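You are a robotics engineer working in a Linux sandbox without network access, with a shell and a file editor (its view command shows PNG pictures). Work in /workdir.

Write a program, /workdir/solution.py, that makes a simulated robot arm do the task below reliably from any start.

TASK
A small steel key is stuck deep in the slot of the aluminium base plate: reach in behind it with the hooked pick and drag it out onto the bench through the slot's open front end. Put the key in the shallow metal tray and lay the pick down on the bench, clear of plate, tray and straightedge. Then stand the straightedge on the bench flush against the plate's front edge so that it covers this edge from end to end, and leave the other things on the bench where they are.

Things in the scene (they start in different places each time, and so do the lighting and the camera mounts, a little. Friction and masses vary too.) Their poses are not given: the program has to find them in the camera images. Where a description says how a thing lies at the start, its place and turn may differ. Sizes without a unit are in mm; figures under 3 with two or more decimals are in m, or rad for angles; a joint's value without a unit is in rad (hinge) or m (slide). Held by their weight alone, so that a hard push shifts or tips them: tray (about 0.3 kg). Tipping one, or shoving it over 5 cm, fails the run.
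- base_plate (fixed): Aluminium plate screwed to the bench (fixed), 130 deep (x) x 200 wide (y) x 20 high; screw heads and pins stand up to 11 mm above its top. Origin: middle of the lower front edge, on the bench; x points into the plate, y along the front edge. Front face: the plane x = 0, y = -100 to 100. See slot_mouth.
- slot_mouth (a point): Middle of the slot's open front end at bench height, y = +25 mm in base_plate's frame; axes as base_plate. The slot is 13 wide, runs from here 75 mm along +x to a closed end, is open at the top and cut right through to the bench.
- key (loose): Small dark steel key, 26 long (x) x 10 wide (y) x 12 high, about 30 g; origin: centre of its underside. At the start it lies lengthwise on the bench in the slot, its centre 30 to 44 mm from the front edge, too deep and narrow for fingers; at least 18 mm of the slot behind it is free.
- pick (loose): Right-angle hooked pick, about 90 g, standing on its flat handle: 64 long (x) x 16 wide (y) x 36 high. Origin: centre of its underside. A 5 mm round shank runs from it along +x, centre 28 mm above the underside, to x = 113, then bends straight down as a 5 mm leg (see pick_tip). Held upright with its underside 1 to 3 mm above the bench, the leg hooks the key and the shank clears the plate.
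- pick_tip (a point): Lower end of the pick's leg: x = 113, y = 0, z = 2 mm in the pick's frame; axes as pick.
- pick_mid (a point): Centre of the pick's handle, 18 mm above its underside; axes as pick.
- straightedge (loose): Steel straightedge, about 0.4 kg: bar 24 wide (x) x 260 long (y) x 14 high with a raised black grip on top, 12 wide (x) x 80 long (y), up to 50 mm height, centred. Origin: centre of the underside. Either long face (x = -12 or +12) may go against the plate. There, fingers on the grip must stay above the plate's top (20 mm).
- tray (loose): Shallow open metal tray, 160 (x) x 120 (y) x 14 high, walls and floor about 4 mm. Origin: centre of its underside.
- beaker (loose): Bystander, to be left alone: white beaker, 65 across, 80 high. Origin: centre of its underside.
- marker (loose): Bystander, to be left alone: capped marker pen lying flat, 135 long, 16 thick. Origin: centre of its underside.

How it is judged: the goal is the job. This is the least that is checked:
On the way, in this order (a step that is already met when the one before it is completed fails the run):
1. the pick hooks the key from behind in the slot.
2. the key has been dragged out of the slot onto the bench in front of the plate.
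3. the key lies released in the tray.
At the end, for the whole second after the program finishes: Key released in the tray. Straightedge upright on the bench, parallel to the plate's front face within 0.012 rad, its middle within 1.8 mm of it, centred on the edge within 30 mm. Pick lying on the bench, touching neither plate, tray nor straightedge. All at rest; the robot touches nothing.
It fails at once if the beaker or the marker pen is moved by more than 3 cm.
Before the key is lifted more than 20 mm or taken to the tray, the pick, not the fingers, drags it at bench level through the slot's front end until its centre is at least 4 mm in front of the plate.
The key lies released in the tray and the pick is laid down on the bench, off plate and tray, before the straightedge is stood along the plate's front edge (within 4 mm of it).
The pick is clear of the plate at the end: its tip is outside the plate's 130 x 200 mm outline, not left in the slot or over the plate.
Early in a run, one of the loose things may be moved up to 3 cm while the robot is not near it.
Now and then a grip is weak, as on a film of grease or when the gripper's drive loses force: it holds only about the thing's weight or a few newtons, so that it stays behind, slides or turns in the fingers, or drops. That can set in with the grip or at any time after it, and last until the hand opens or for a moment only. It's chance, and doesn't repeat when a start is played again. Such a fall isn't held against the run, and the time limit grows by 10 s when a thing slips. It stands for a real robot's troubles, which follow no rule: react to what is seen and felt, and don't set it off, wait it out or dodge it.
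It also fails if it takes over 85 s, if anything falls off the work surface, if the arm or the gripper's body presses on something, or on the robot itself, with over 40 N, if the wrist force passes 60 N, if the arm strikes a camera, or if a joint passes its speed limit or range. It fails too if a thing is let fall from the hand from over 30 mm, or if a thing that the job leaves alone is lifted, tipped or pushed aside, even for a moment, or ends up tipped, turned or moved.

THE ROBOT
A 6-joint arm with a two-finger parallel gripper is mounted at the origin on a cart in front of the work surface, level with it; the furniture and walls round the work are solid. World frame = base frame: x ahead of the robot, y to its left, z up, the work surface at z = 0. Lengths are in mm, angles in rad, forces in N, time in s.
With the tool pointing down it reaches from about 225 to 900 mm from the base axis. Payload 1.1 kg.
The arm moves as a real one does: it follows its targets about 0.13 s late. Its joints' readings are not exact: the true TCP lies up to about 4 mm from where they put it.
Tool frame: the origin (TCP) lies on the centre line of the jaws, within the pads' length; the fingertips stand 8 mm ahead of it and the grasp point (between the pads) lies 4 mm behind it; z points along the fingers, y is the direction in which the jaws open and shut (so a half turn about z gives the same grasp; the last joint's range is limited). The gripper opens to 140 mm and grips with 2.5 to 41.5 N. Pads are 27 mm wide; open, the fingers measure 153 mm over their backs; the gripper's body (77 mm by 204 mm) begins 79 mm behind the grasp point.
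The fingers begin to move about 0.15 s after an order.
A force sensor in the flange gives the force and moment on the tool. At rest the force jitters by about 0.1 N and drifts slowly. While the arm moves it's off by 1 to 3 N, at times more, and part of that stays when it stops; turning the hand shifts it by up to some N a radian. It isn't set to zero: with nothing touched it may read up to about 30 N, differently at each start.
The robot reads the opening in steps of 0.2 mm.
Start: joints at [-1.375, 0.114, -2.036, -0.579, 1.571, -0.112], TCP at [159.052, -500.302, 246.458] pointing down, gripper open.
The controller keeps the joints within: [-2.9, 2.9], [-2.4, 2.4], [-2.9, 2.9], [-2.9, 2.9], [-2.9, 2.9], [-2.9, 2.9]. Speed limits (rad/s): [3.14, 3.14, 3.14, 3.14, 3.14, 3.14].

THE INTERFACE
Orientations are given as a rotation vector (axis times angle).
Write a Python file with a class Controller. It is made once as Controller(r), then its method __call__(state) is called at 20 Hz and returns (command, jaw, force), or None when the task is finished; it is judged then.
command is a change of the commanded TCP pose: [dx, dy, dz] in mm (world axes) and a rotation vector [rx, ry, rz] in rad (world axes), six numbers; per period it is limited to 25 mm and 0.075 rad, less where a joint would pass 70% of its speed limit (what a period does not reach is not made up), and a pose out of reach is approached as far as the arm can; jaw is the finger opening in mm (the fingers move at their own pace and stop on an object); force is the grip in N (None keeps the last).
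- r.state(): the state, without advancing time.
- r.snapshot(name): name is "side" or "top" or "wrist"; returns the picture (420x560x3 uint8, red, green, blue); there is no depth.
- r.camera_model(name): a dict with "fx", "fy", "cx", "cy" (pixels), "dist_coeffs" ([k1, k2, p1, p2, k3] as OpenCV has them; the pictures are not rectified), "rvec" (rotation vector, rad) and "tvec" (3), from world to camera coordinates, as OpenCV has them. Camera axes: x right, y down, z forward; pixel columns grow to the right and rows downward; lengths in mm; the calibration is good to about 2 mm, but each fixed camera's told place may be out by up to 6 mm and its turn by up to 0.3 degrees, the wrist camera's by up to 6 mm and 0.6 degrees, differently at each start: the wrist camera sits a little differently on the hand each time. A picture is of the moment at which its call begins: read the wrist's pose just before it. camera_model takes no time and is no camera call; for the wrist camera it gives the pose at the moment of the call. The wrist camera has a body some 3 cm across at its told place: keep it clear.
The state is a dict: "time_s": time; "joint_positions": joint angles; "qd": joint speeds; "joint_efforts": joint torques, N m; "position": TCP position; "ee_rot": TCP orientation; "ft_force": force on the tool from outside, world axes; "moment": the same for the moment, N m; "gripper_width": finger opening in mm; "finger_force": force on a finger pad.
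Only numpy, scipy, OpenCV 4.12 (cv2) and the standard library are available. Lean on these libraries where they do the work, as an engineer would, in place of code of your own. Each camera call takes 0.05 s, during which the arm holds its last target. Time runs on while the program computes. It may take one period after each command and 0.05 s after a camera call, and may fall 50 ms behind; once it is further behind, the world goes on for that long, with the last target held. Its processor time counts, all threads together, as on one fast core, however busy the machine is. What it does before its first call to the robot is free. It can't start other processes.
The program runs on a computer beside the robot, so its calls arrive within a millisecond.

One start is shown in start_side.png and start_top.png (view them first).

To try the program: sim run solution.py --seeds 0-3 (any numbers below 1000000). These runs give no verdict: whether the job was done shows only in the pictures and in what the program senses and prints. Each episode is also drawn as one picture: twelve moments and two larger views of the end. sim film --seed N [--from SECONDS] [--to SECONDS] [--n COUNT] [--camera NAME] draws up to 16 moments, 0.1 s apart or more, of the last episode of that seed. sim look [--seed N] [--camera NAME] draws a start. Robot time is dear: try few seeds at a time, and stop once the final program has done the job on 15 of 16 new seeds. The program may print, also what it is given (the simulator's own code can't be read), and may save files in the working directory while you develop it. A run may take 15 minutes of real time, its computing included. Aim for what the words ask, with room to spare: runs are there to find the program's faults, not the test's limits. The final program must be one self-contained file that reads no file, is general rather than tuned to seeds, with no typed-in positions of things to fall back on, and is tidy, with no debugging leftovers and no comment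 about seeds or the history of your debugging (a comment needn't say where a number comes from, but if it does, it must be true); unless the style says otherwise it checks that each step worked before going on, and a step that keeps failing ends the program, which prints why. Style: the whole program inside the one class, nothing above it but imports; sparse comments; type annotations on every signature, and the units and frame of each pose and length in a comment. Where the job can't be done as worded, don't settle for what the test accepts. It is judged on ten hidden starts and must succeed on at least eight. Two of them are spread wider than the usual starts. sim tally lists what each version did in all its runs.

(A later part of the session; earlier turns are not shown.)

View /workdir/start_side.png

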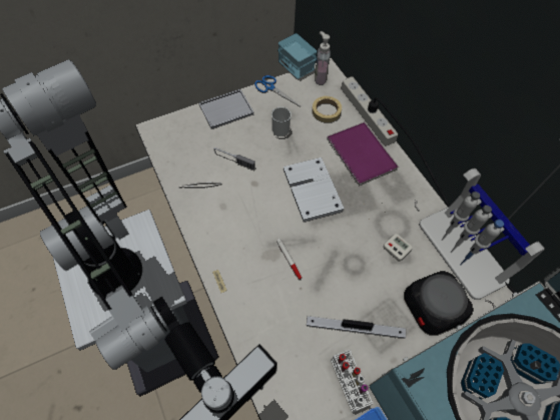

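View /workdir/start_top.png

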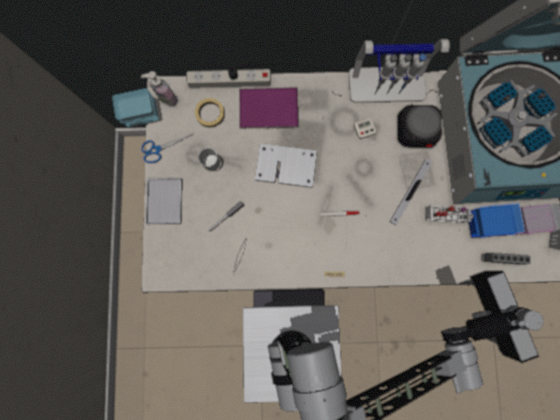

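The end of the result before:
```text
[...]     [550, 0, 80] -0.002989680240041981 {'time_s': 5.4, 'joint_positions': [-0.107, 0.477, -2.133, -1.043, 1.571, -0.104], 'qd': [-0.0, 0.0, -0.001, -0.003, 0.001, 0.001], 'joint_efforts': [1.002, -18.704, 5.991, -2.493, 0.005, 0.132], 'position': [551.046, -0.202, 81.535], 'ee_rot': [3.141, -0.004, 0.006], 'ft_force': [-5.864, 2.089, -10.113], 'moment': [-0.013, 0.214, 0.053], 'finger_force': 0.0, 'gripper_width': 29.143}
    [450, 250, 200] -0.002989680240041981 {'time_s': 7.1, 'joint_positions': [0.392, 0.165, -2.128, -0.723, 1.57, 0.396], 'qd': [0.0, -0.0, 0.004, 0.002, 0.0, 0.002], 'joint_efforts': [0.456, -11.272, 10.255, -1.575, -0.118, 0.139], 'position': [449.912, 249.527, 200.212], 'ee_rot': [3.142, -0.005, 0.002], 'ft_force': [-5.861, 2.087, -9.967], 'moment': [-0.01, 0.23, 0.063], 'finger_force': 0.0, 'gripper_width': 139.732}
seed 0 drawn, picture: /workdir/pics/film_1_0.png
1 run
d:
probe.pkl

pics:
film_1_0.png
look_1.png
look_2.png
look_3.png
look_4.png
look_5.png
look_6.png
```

```bash
cd /workdir; cat > v.py <<'E'
import pickle,cv2,numpy as np
from scipy.spatial.transform import Rotation as R
S,L=pickle.load(open('d/probe.pkl','rb'))
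I=[s[3][...,::-1] for s in S[2:]]
I+= [I[0]*0]*(9-len(I))
cv2.imwrite('m.png',np.vstack([np.hstack(I[i:i+3]) for i in (0,3,6)]))
for n,st,m,im in S:
    Rc=R.from_rotvec(m['rvec']).as_matrix(); c=-Rc.T@m['tvec']
    if n=='wrist':
        Rt=R.from_rotvec(st['ee_rot']).as_matrix()
        print(np.round(Rt.T@(c-st['position']),2),np.round(Rt.T@Rc.T,4).tolist())
    else: print(n,c)
E
python3 v.py
```

View /workdir/m.png

View /workdir/pics/film_1_0.png

```text
top [ 298.26687895   17.56451496 1343.3932772 ]
side [ 186.74022678 -604.02920549 1173.89515986]
[  71.92   13.42 -165.66] [[-0.0013, -0.9688, -0.2478], [1.0, -0.001, -0.0012], [0.001, -0.2478, 0.9688]]
[  71.91   13.42 -165.65] [[-0.0013, -0.9688, -0.2478], [1.0, -0.001, -0.0012], [0.001, -0.2478, 0.9688]]
[  71.92   13.42 -165.66] [[-0.0013, -0.9688, -0.2478], [1.0, -0.001, -0.0013], [0.001, -0.2478, 0.9688]]
top [ 298.26687895   17.56451496 1343.3932772 ]
side [ 186.74022678 -604.02920549 1173.89515986]
[  71.91   13.43 -165.65] [[-0.0013, -0.9688, -0.2478], [1.0, -0.001, -0.0012], [0.001, -0.2478, 0.9688]]
[  71.91   13.43 -165.65] [[-0.0013, -0.9688, -0.2478], [1.0, -0.001, -0.0013], [0.001, -0.2478, 0.9688]]
[  71.92   13.42 -165.66] [[-0.0013, -0.9688, -0.2478], [1.0, -0.001, -0.0012], [0.001, -0.2478, 0.9688]]
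```

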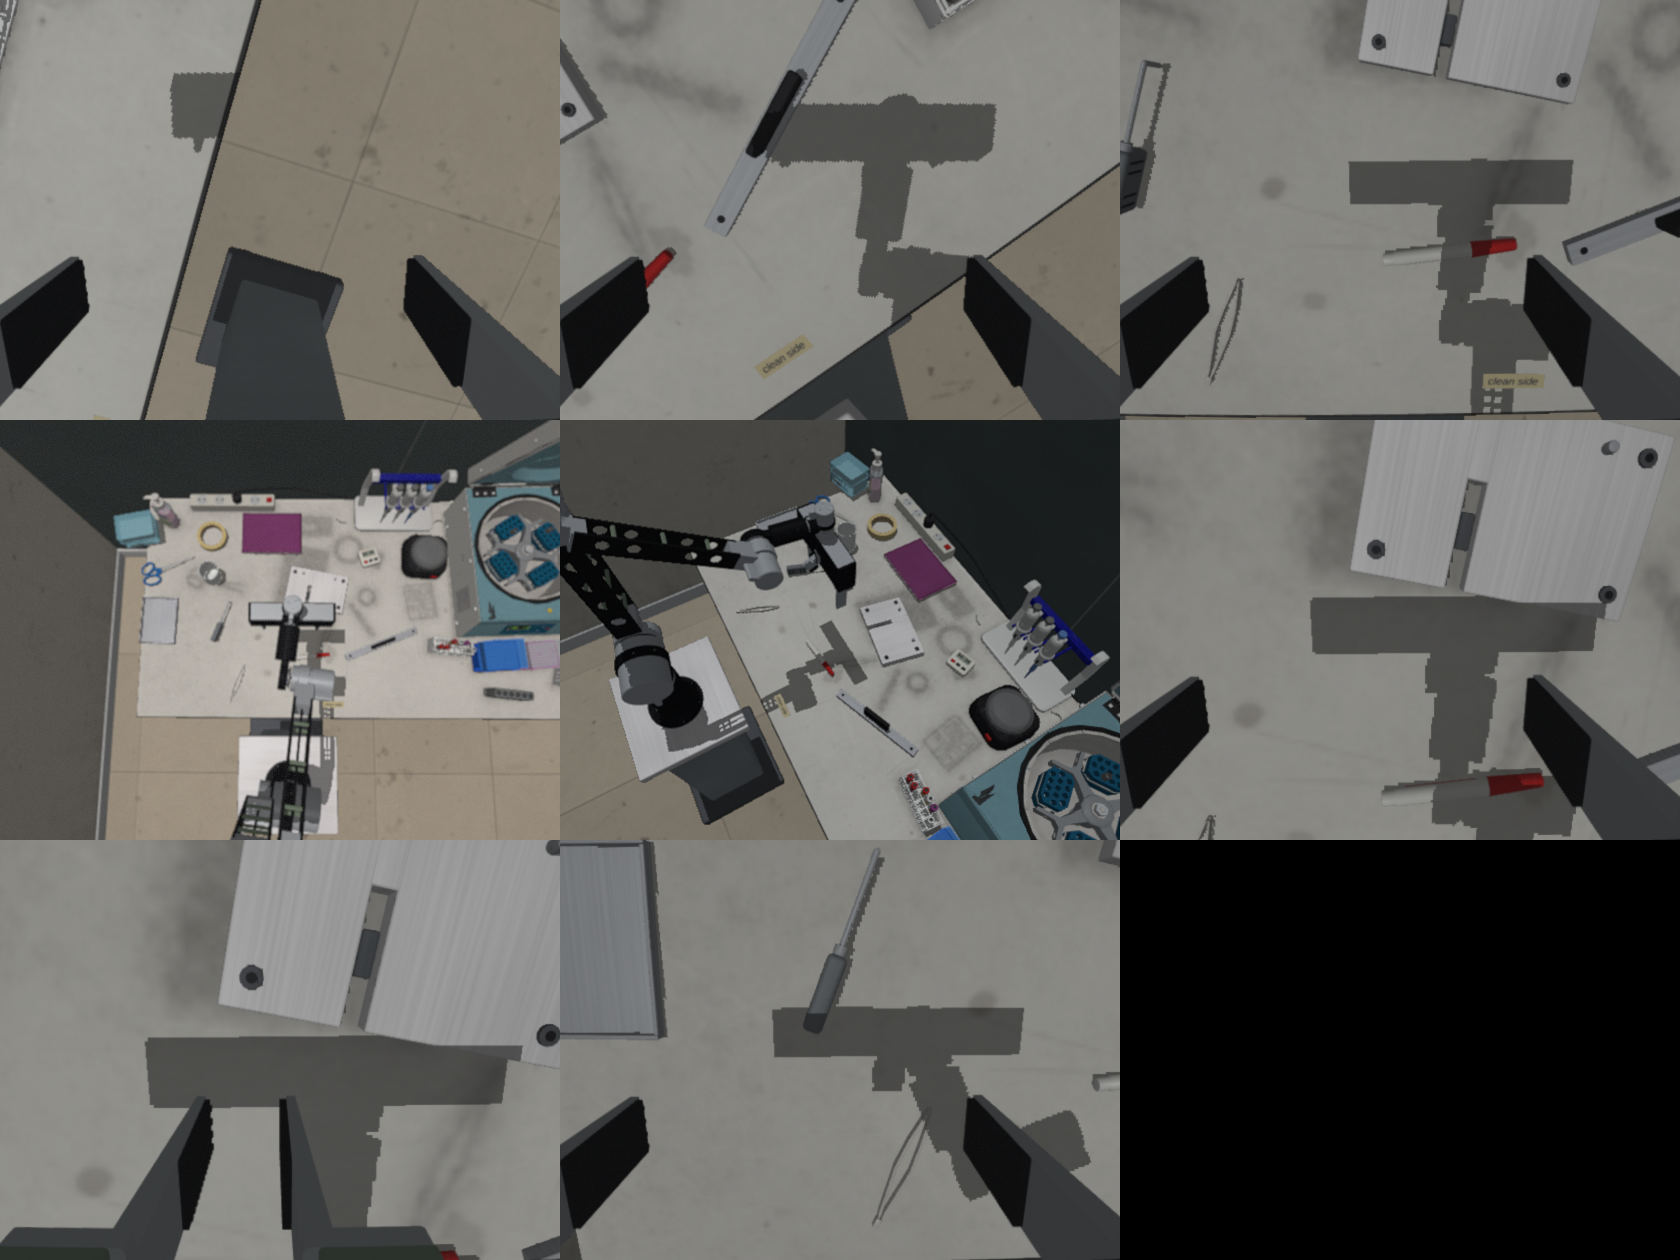

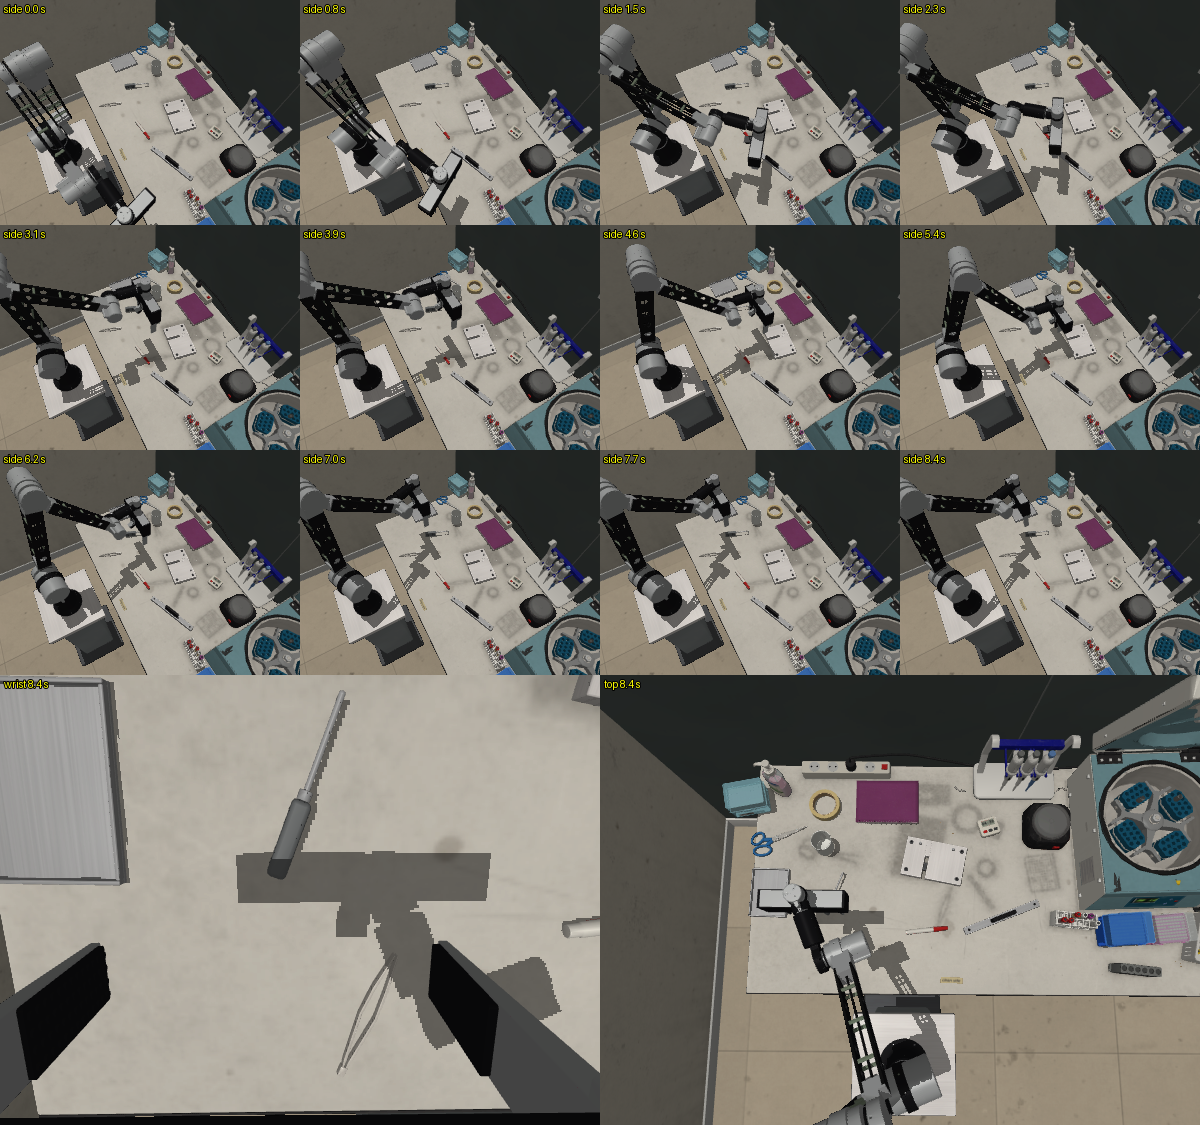

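```bash
cd /workdir; mkdir -p looks; time (for s in $(seq 0 47); do f=$(sim look --seed $s --camera top | awk '{print $2}'); mv $f looks/top_$s.png; done); python3 -c "
import cv2,numpy as np,pickle
I=[cv2.imread(f'looks/top_{i}.png')[90:300,120:480] for i in range(6,48)]
cv2.imwrite('m.png',np.vstack([np.hstack(I[i:i+6]) for i in range(0,42,6)]))
S,L=pickle.load(open('d/probe.pkl','rb'))
z=lambda i,x,y:cv2.resize(S[i][3][y:y+210,x:x+280,::-1],None,fx=3,fy=3,interpolation=cv2.INTER_CUBIC)
cv2.imwrite('m2.png',np.vstack([np.hstack([z(9,150,0),z(8,200,0)]),np.hstack([z(3,100,40),z(4,0,210)]),np.hstack([z(4,0,30),z(4,280,210)])]))
"
```

View /workdir/m.png

View /workdir/m2.png

```text

real	1m8.599s
user	0m1.263s
sys	0m0.337s
```

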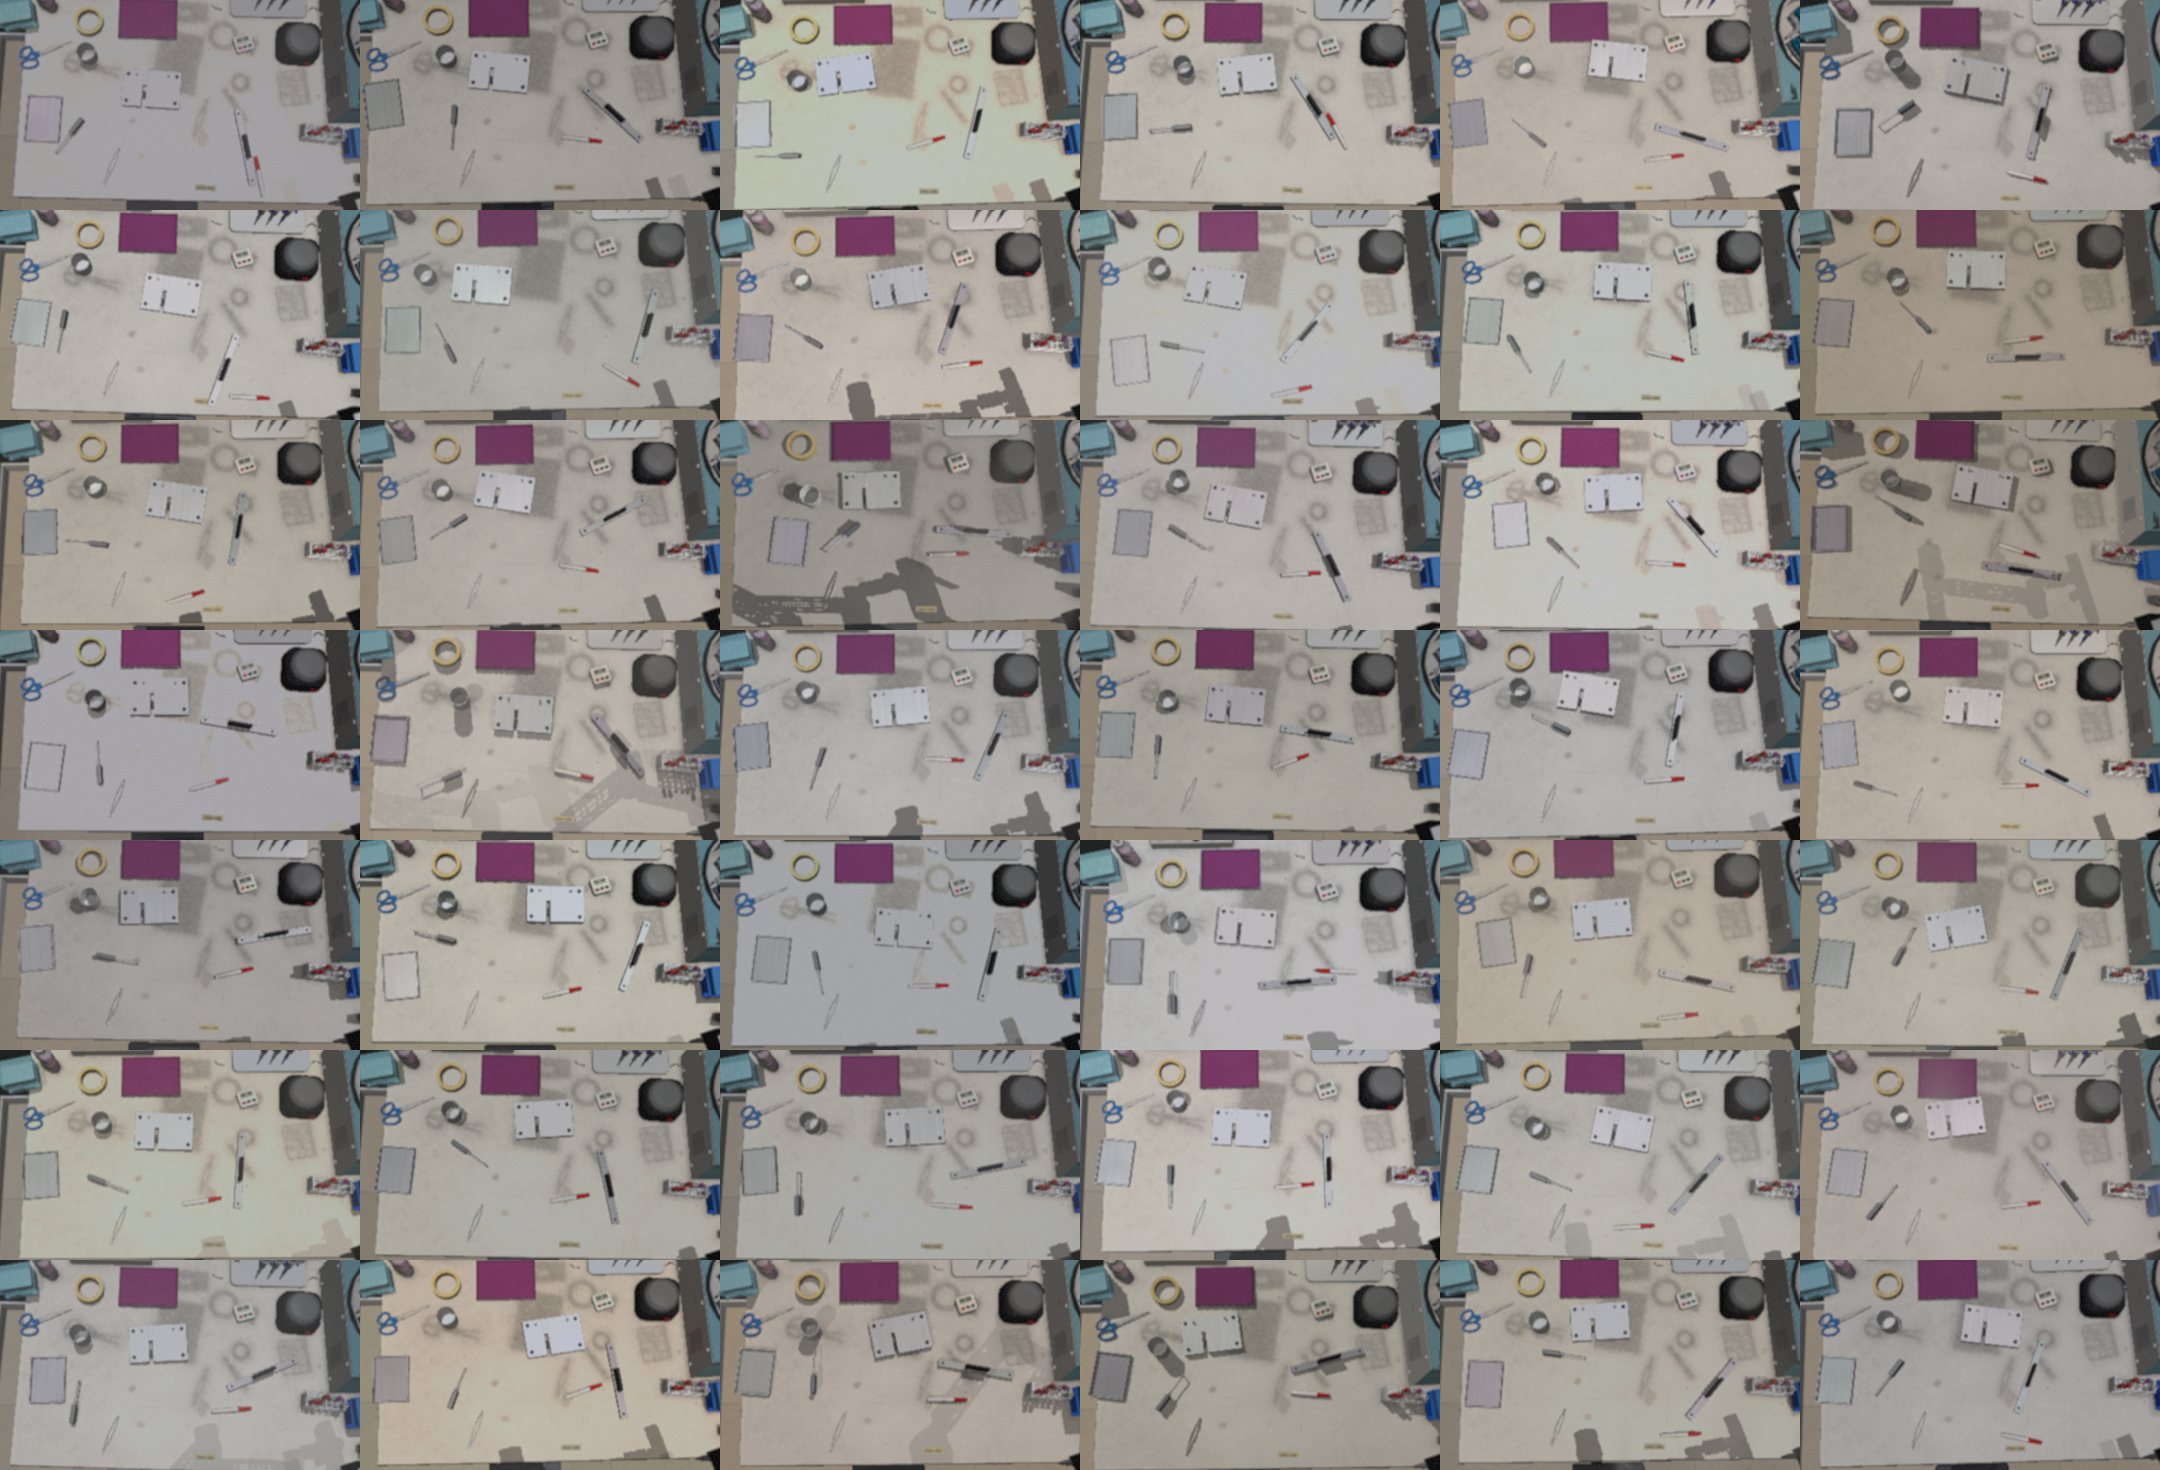

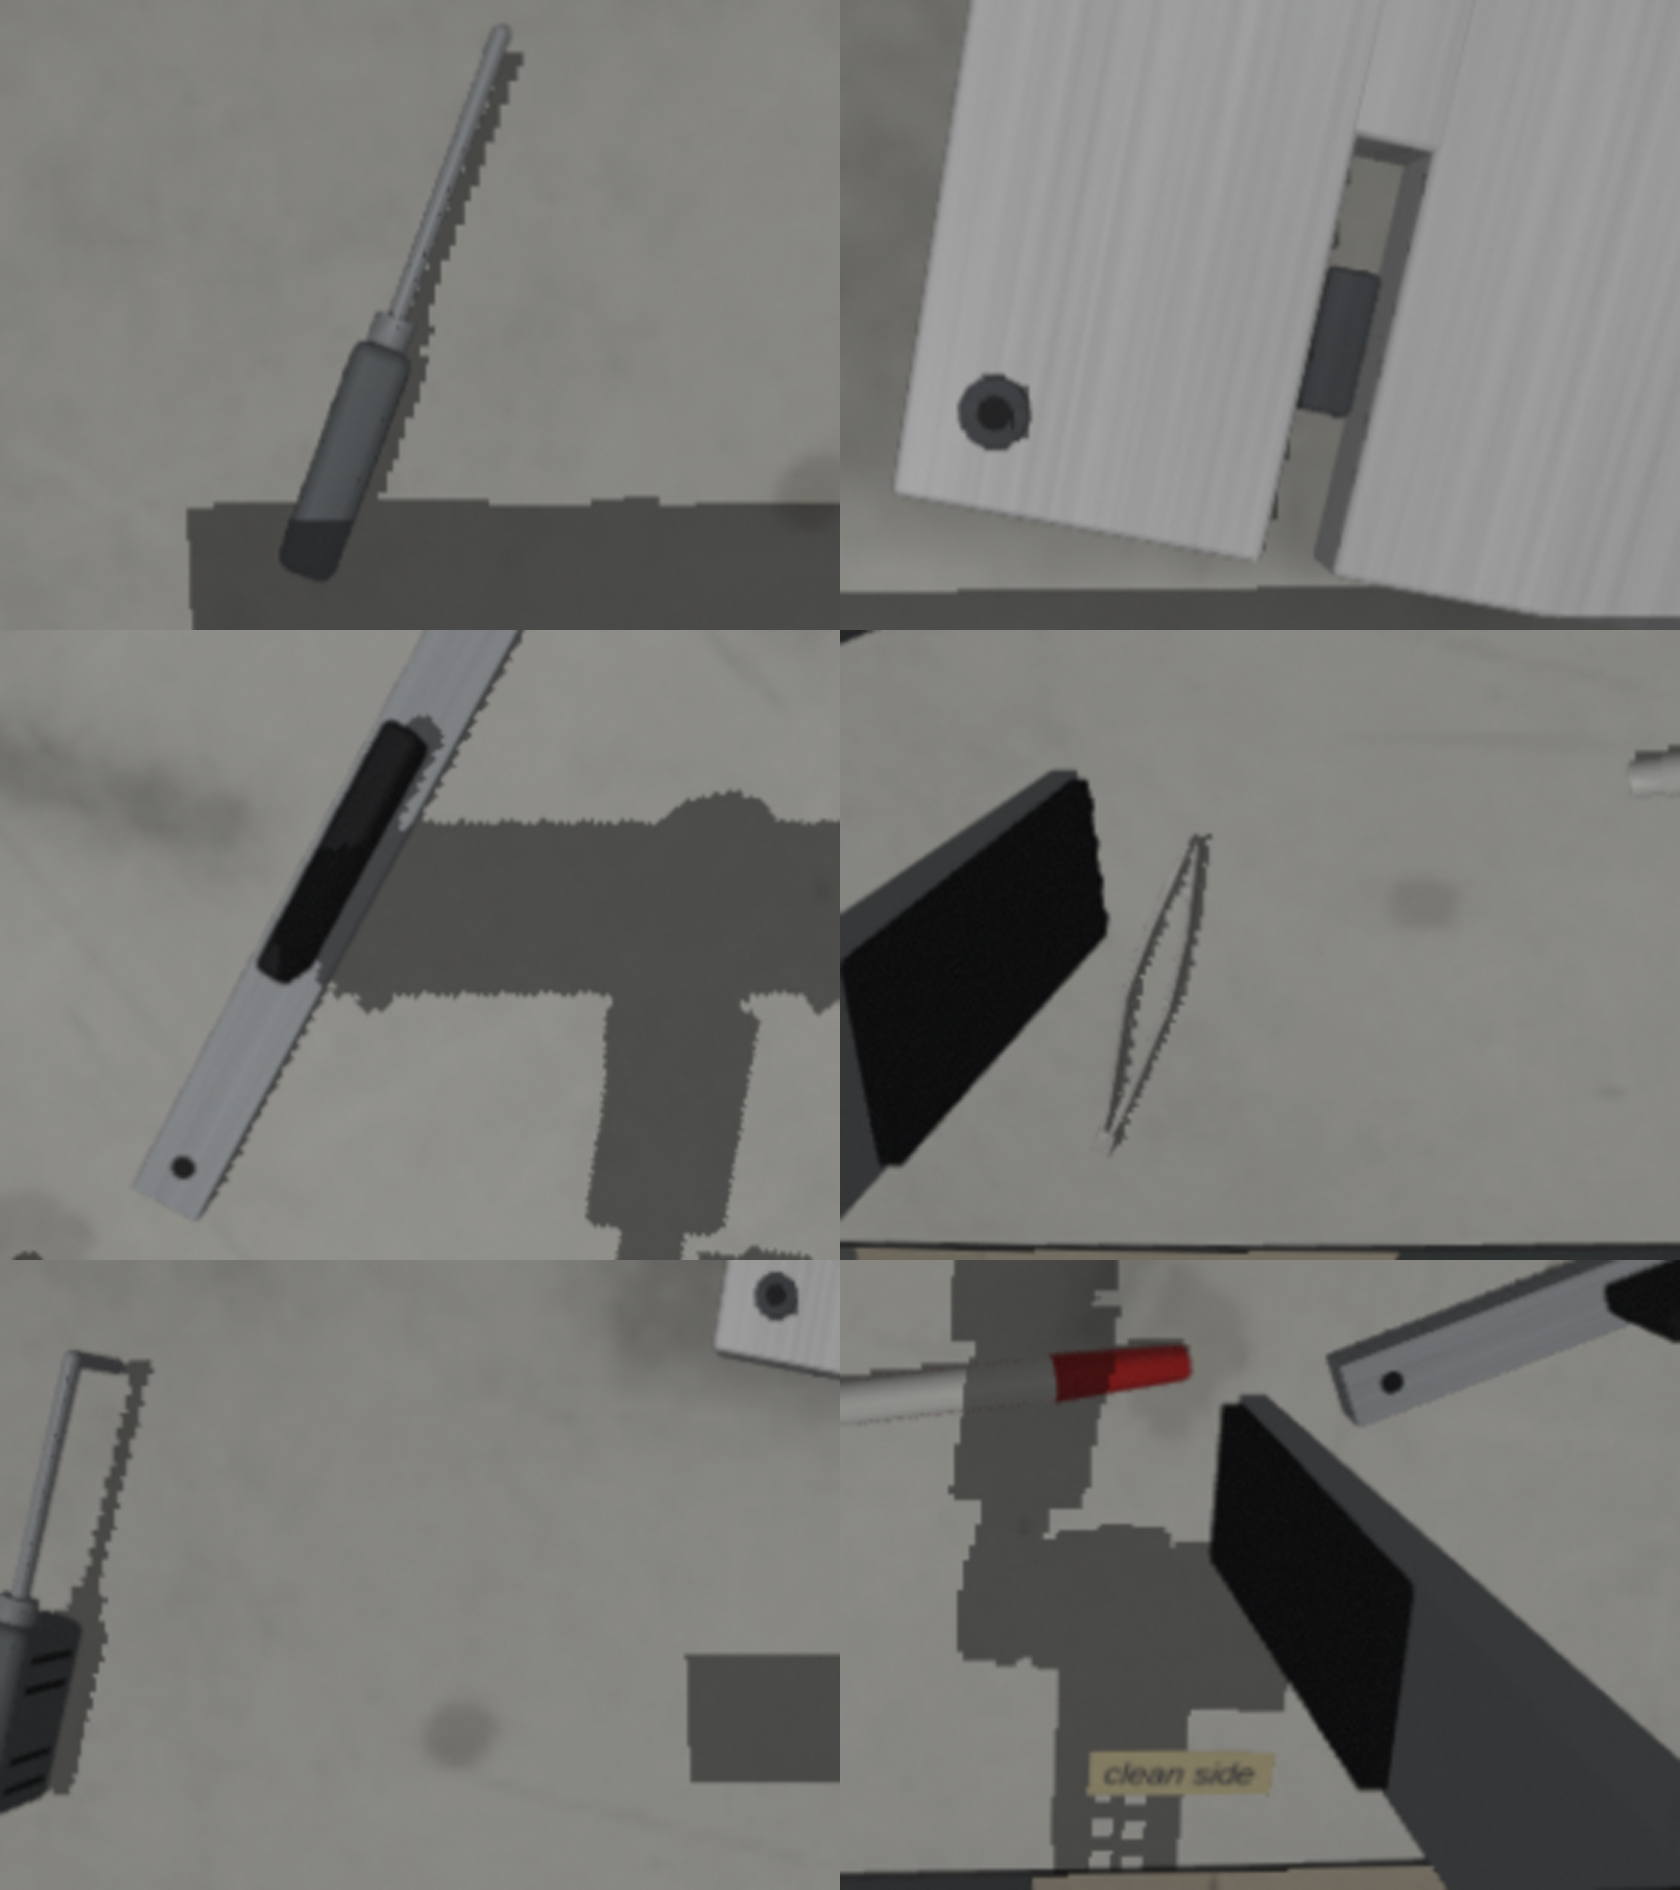

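```bash
cd /workdir; cat > probe2.py <<'E'
import numpy as np, cv2, pickle, time
from scipy.spatial.transform import Rotation as R
class Controller:
    def __init__(s,r):
        s.r=r; s.g=s.run(); s.log=[]; s.shots=[]
    def __call__(s,st):
        s.st=st; s.log.append(st)
        return next(s.g,None)
    def shot(s,n):
        st=s.r.state(); m=s.r.camera_model(n); s.shots.append((n,st,m,s.r.snapshot(n)))
    def go(s,p,yaw,jaw=140):
        d=np.array(p)-s.p; w=np.array([0,0,yaw-s.y])
        n=int(max(np.linalg.norm(d)/14,np.linalg.norm(w)/0.047,6))+1
        u=np.diff((1-np.cos(np.linspace(0,np.pi,n+1)))/2)
        for k in u: yield (list(d*k)+list(w*k),jaw,20)
        s.p=np.array(p,float); s.y=yaw
        for k in range(7): yield ([0]*6,jaw,20)
    def run(s):
        for n in ['top','side','wrist']: s.shot(n)
        s.p=np.array(s.st['position']); M=R.from_rotvec(s.st['ee_rot']).as_matrix(); s.y=np.arctan2(M[1,0],M[0,0])
        yield from s.go([450,-280,200],0); s.shot('wrist')
        yield from s.go([600,0,160],0); s.shot('wrist')
        yield from s.go([620,0,140],1.5,80); s.shot('wrist')
        yield from s.go([620,0,140],2.7,40); s.shot('wrist')
        yield from s.go([560,20,100],0,40); s.shot('wrist')
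        yield from s.go([450,280,170],0); s.shot('wrist')
        yield from s.go([460,400,200],0); s.shot('wrist')
        if s.shots[0][2]['fx']>0:
            yield from s.go([430,90,120],0,0)
            yield from s.go([430,90,18],0,0); s.shot('wrist')
            f0=s.st['ft_force'][2]; z=18
            for i in range(60):
                if s.st['ft_force'][2]-f0>5: break
                z-=.4; yield ([0,0,-.4,0,0,0],0,20)
                if i>12: print(round(z,1),s.st['position'].round(2),round(s.st['ft_force'][2]-f0,1))
            for i in range(5):
                yield ([0]*6,0,20); print(s.st['position'].round(2),round(s.st['ft_force'][2]-f0,1))
        pickle.dump((s.shots,s.log),open('/workdir/d/p2_%d.pkl'%(s.shots[0][2]['fx']*100),'wb')); print(s.shots[0][2]['fx'])
E
time sim run probe2.py --seeds 8;  sim run probe2.py --seeds 20 | tail -22; sim run probe2.py --seeds 24 | tail -22; ls d
```

```text
seed 8: ran (18.05 s)
  peaks (forces smoothed over 0.04 s; joint_speed as a share of its limit): {'wrist_N': 19.84, 'joint_speed': 0.47}
  printed:
    12.4 [429.93  89.77  13.5 ] -0.3
    12.0 [429.92  89.77  13.09] -0.3
    11.6 [429.89  89.77  12.67] 0.0
    11.2 [429.87  89.76  12.27] 0.0
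    10.8 [429.85  89.77  11.85] 0.0
    10.4 [429.82  89.77  11.45] -0.5
    10.0 [429.81  89.77  11.04] -0.5
    9.6 [429.79  89.76  10.63] -0.5
    9.2 [429.76  89.77  10.22] -0.6
    8.8 [429.74  89.76   9.81] -0.6
    8.4 [429.72  89.76   9.41] 0.1
    8.0 [429.76  89.76   9.02] -0.4
    7.6 [429.86  89.78   8.66] -0.2
    7.2 [429.92  89.78   8.27] -0.2
    6.8 [429.97  89.78   7.89] -0.2
    6.4 [430.    89.78   7.59] 8.2
    [430.02  89.78   7.55] 16.3
    [430.02  89.78   7.55] 17.0
    [430.01  89.78   7.55] 17.4
    [430.01  89.78   7.55] 17.1
    [430.01  89.78   7.54] 17.2
    398.37548028922765
seed 8 drawn, picture: /workdir/pics/film_2_8.png
1 run
    11.6 [429.9   89.78  12.67] 0.4
    11.2 [429.87  89.78  12.26] 0.5
    10.8 [429.85  89.78  11.85] 0.5
    10.4 [429.82  89.77  11.43] 0.5
    10.0 [429.82  89.78  11.03] 0.3
    9.6 [429.8   89.77  10.62] 0.4
    9.2 [429.78  89.77  10.22] 0.2
    8.8 [429.74  89.77   9.8 ] 0.0
    8.4 [429.72  89.77   9.4 ] 0.0
    8.0 [429.76  89.77   9.01] 0.2
    7.6 [429.86  89.78   8.64] 0.4
    7.2 [429.93  89.78   8.27] 0.2
    6.8 [429.98  89.78   7.89] 0.5
    6.4 [430.    89.79   7.58] 8.7
    [430.02  89.79   7.55] 16.8
    [430.01  89.79   7.55] 17.6
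    [430.02  89.79   7.55] 17.8
    [430.01  89.79   7.55] 17.7
    [430.01  89.8    7.55] 17.6
    398.37548028922765
seed 20 drawn, picture: /workdir/pics/film_3_20.png
1 run
    11.6 [429.9   89.78  12.67] 0.4
    11.2 [429.88  89.78  12.26] 0.2
    10.8 [429.85  89.78  11.85] 0.2
    10.4 [429.84  89.77  11.45] 0.4
    10.0 [429.81  89.77  11.03] 0.1
    9.6 [429.8   89.77  10.63] 0.5
    9.2 [429.78  89.77  10.22] 0.5
    8.8 [429.75  89.77   9.81] 0.1
    8.4 [429.72  89.77   9.4 ] 0.4
    8.0 [429.75  89.77   9.01] -0.1
    7.6 [429.86  89.77   8.65] -0.4
    7.2 [429.93  89.78   8.27] 0.0
    6.8 [429.97  89.78   7.89] 0.1
    6.4 [430.    89.79   7.59] 8.4
    [430.02  89.78   7.55] 16.8
    [430.01  89.79   7.55] 17.2
    [430.01  89.78   7.55] 17.3
    [430.01  89.79   7.55] 17.8
    [430.02  89.79   7.55] 17.3
    398.37548028922765
seed 24 drawn, picture: /workdir/pics/film_4_24.png
1 run
p2_39837.pkl
probe.pkl

real	0m11.570s
user	0m0.015s
sys	0m0.015s
```

```bash
cd /workdir; mv d/p2_39837.pkl d/s24.pkl; sed -i "s|'/workdir/d/p2_%d.pkl'%(s.shots\[0\]\[2\]\['fx'\]\*100)|'/workdir/d/last.pkl'|; s/if s.shots\[0\]\[2\]\['fx'\]>0:/if 0:/" probe2.py; for s in 8 20; do sim run probe2.py --seeds $s | head -2; mv d/last.pkl d/s$s.pkl; done; cat > v.py <<'E'
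import pickle,cv2,numpy as np
from scipy.spatial.transform import Rotation as R
rows=[]
for s in (8,20,24):
    S,L=pickle.load(open(f'd/s{s}.pkl','rb'))
    I=[x[3][...,::-1] for x in S[3:10]]+[S[0][3][...,::-1]]
    rows+=[np.hstack(I[:4]),np.hstack(I[4:])]
    for n,st,m,im in S[:3]:
        Rc=R.from_rotvec(m['rvec']).as_matrix(); c=-Rc.T@m['tvec']
        if n=='wrist':
            Rt=R.from_rotvec(st['ee_rot']).as_matrix()
            print(np.round(Rt.T@(c-st['position']),2),np.round(Rt.T@Rc.T,4).tolist(),m['fx'],m['cx'])
        else: print(n,c)
cv2.imwrite('m.png',np.vstack(rows))
E
python3 v.py
```

View /workdir/m.png

```text
seed 8: ran (14.05 s)
  peaks (forces smoothed over 0.04 s; joint_speed as a share of its limit): {'wrist_N': 1.9, 'joint_speed': 0.47}
seed 20: ran (14.05 s)
  peaks (forces smoothed over 0.04 s; joint_speed as a share of its limit): {'wrist_N': 1.89, 'joint_speed': 0.47}
top [ 273.52396405   11.71848502 1357.37161192]
side [ 215.23909974 -595.9284268  1190.89237939]
[  71.9    13.43 -165.67] [[-0.0013, -0.9688, -0.2478], [1.0, -0.001, -0.0013], [0.001, -0.2478, 0.9688]] 419.6551805770529 275.57153553872195
top [ 304.68017155   11.91060421 1362.99070534]
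side [ 205.08161088 -618.10814308 1205.89697502]
[  71.91   13.43 -165.66] [[-0.0013, -0.9688, -0.2478], [1.0, -0.001, -0.0012], [0.001, -0.2478, 0.9688]] 419.6551805770529 275.57153553872195
top [ 296.76332438    5.43845829 1344.60182698]
side [ 218.74615357 -605.96232287 1203.03661004]
[  71.92   13.43 -165.66] [[-0.0013, -0.9688, -0.2478], [1.0, -0.001, -0.0012], [0.001, -0.2478, 0.9688]] 419.6551805770529 275.57153553872195
```

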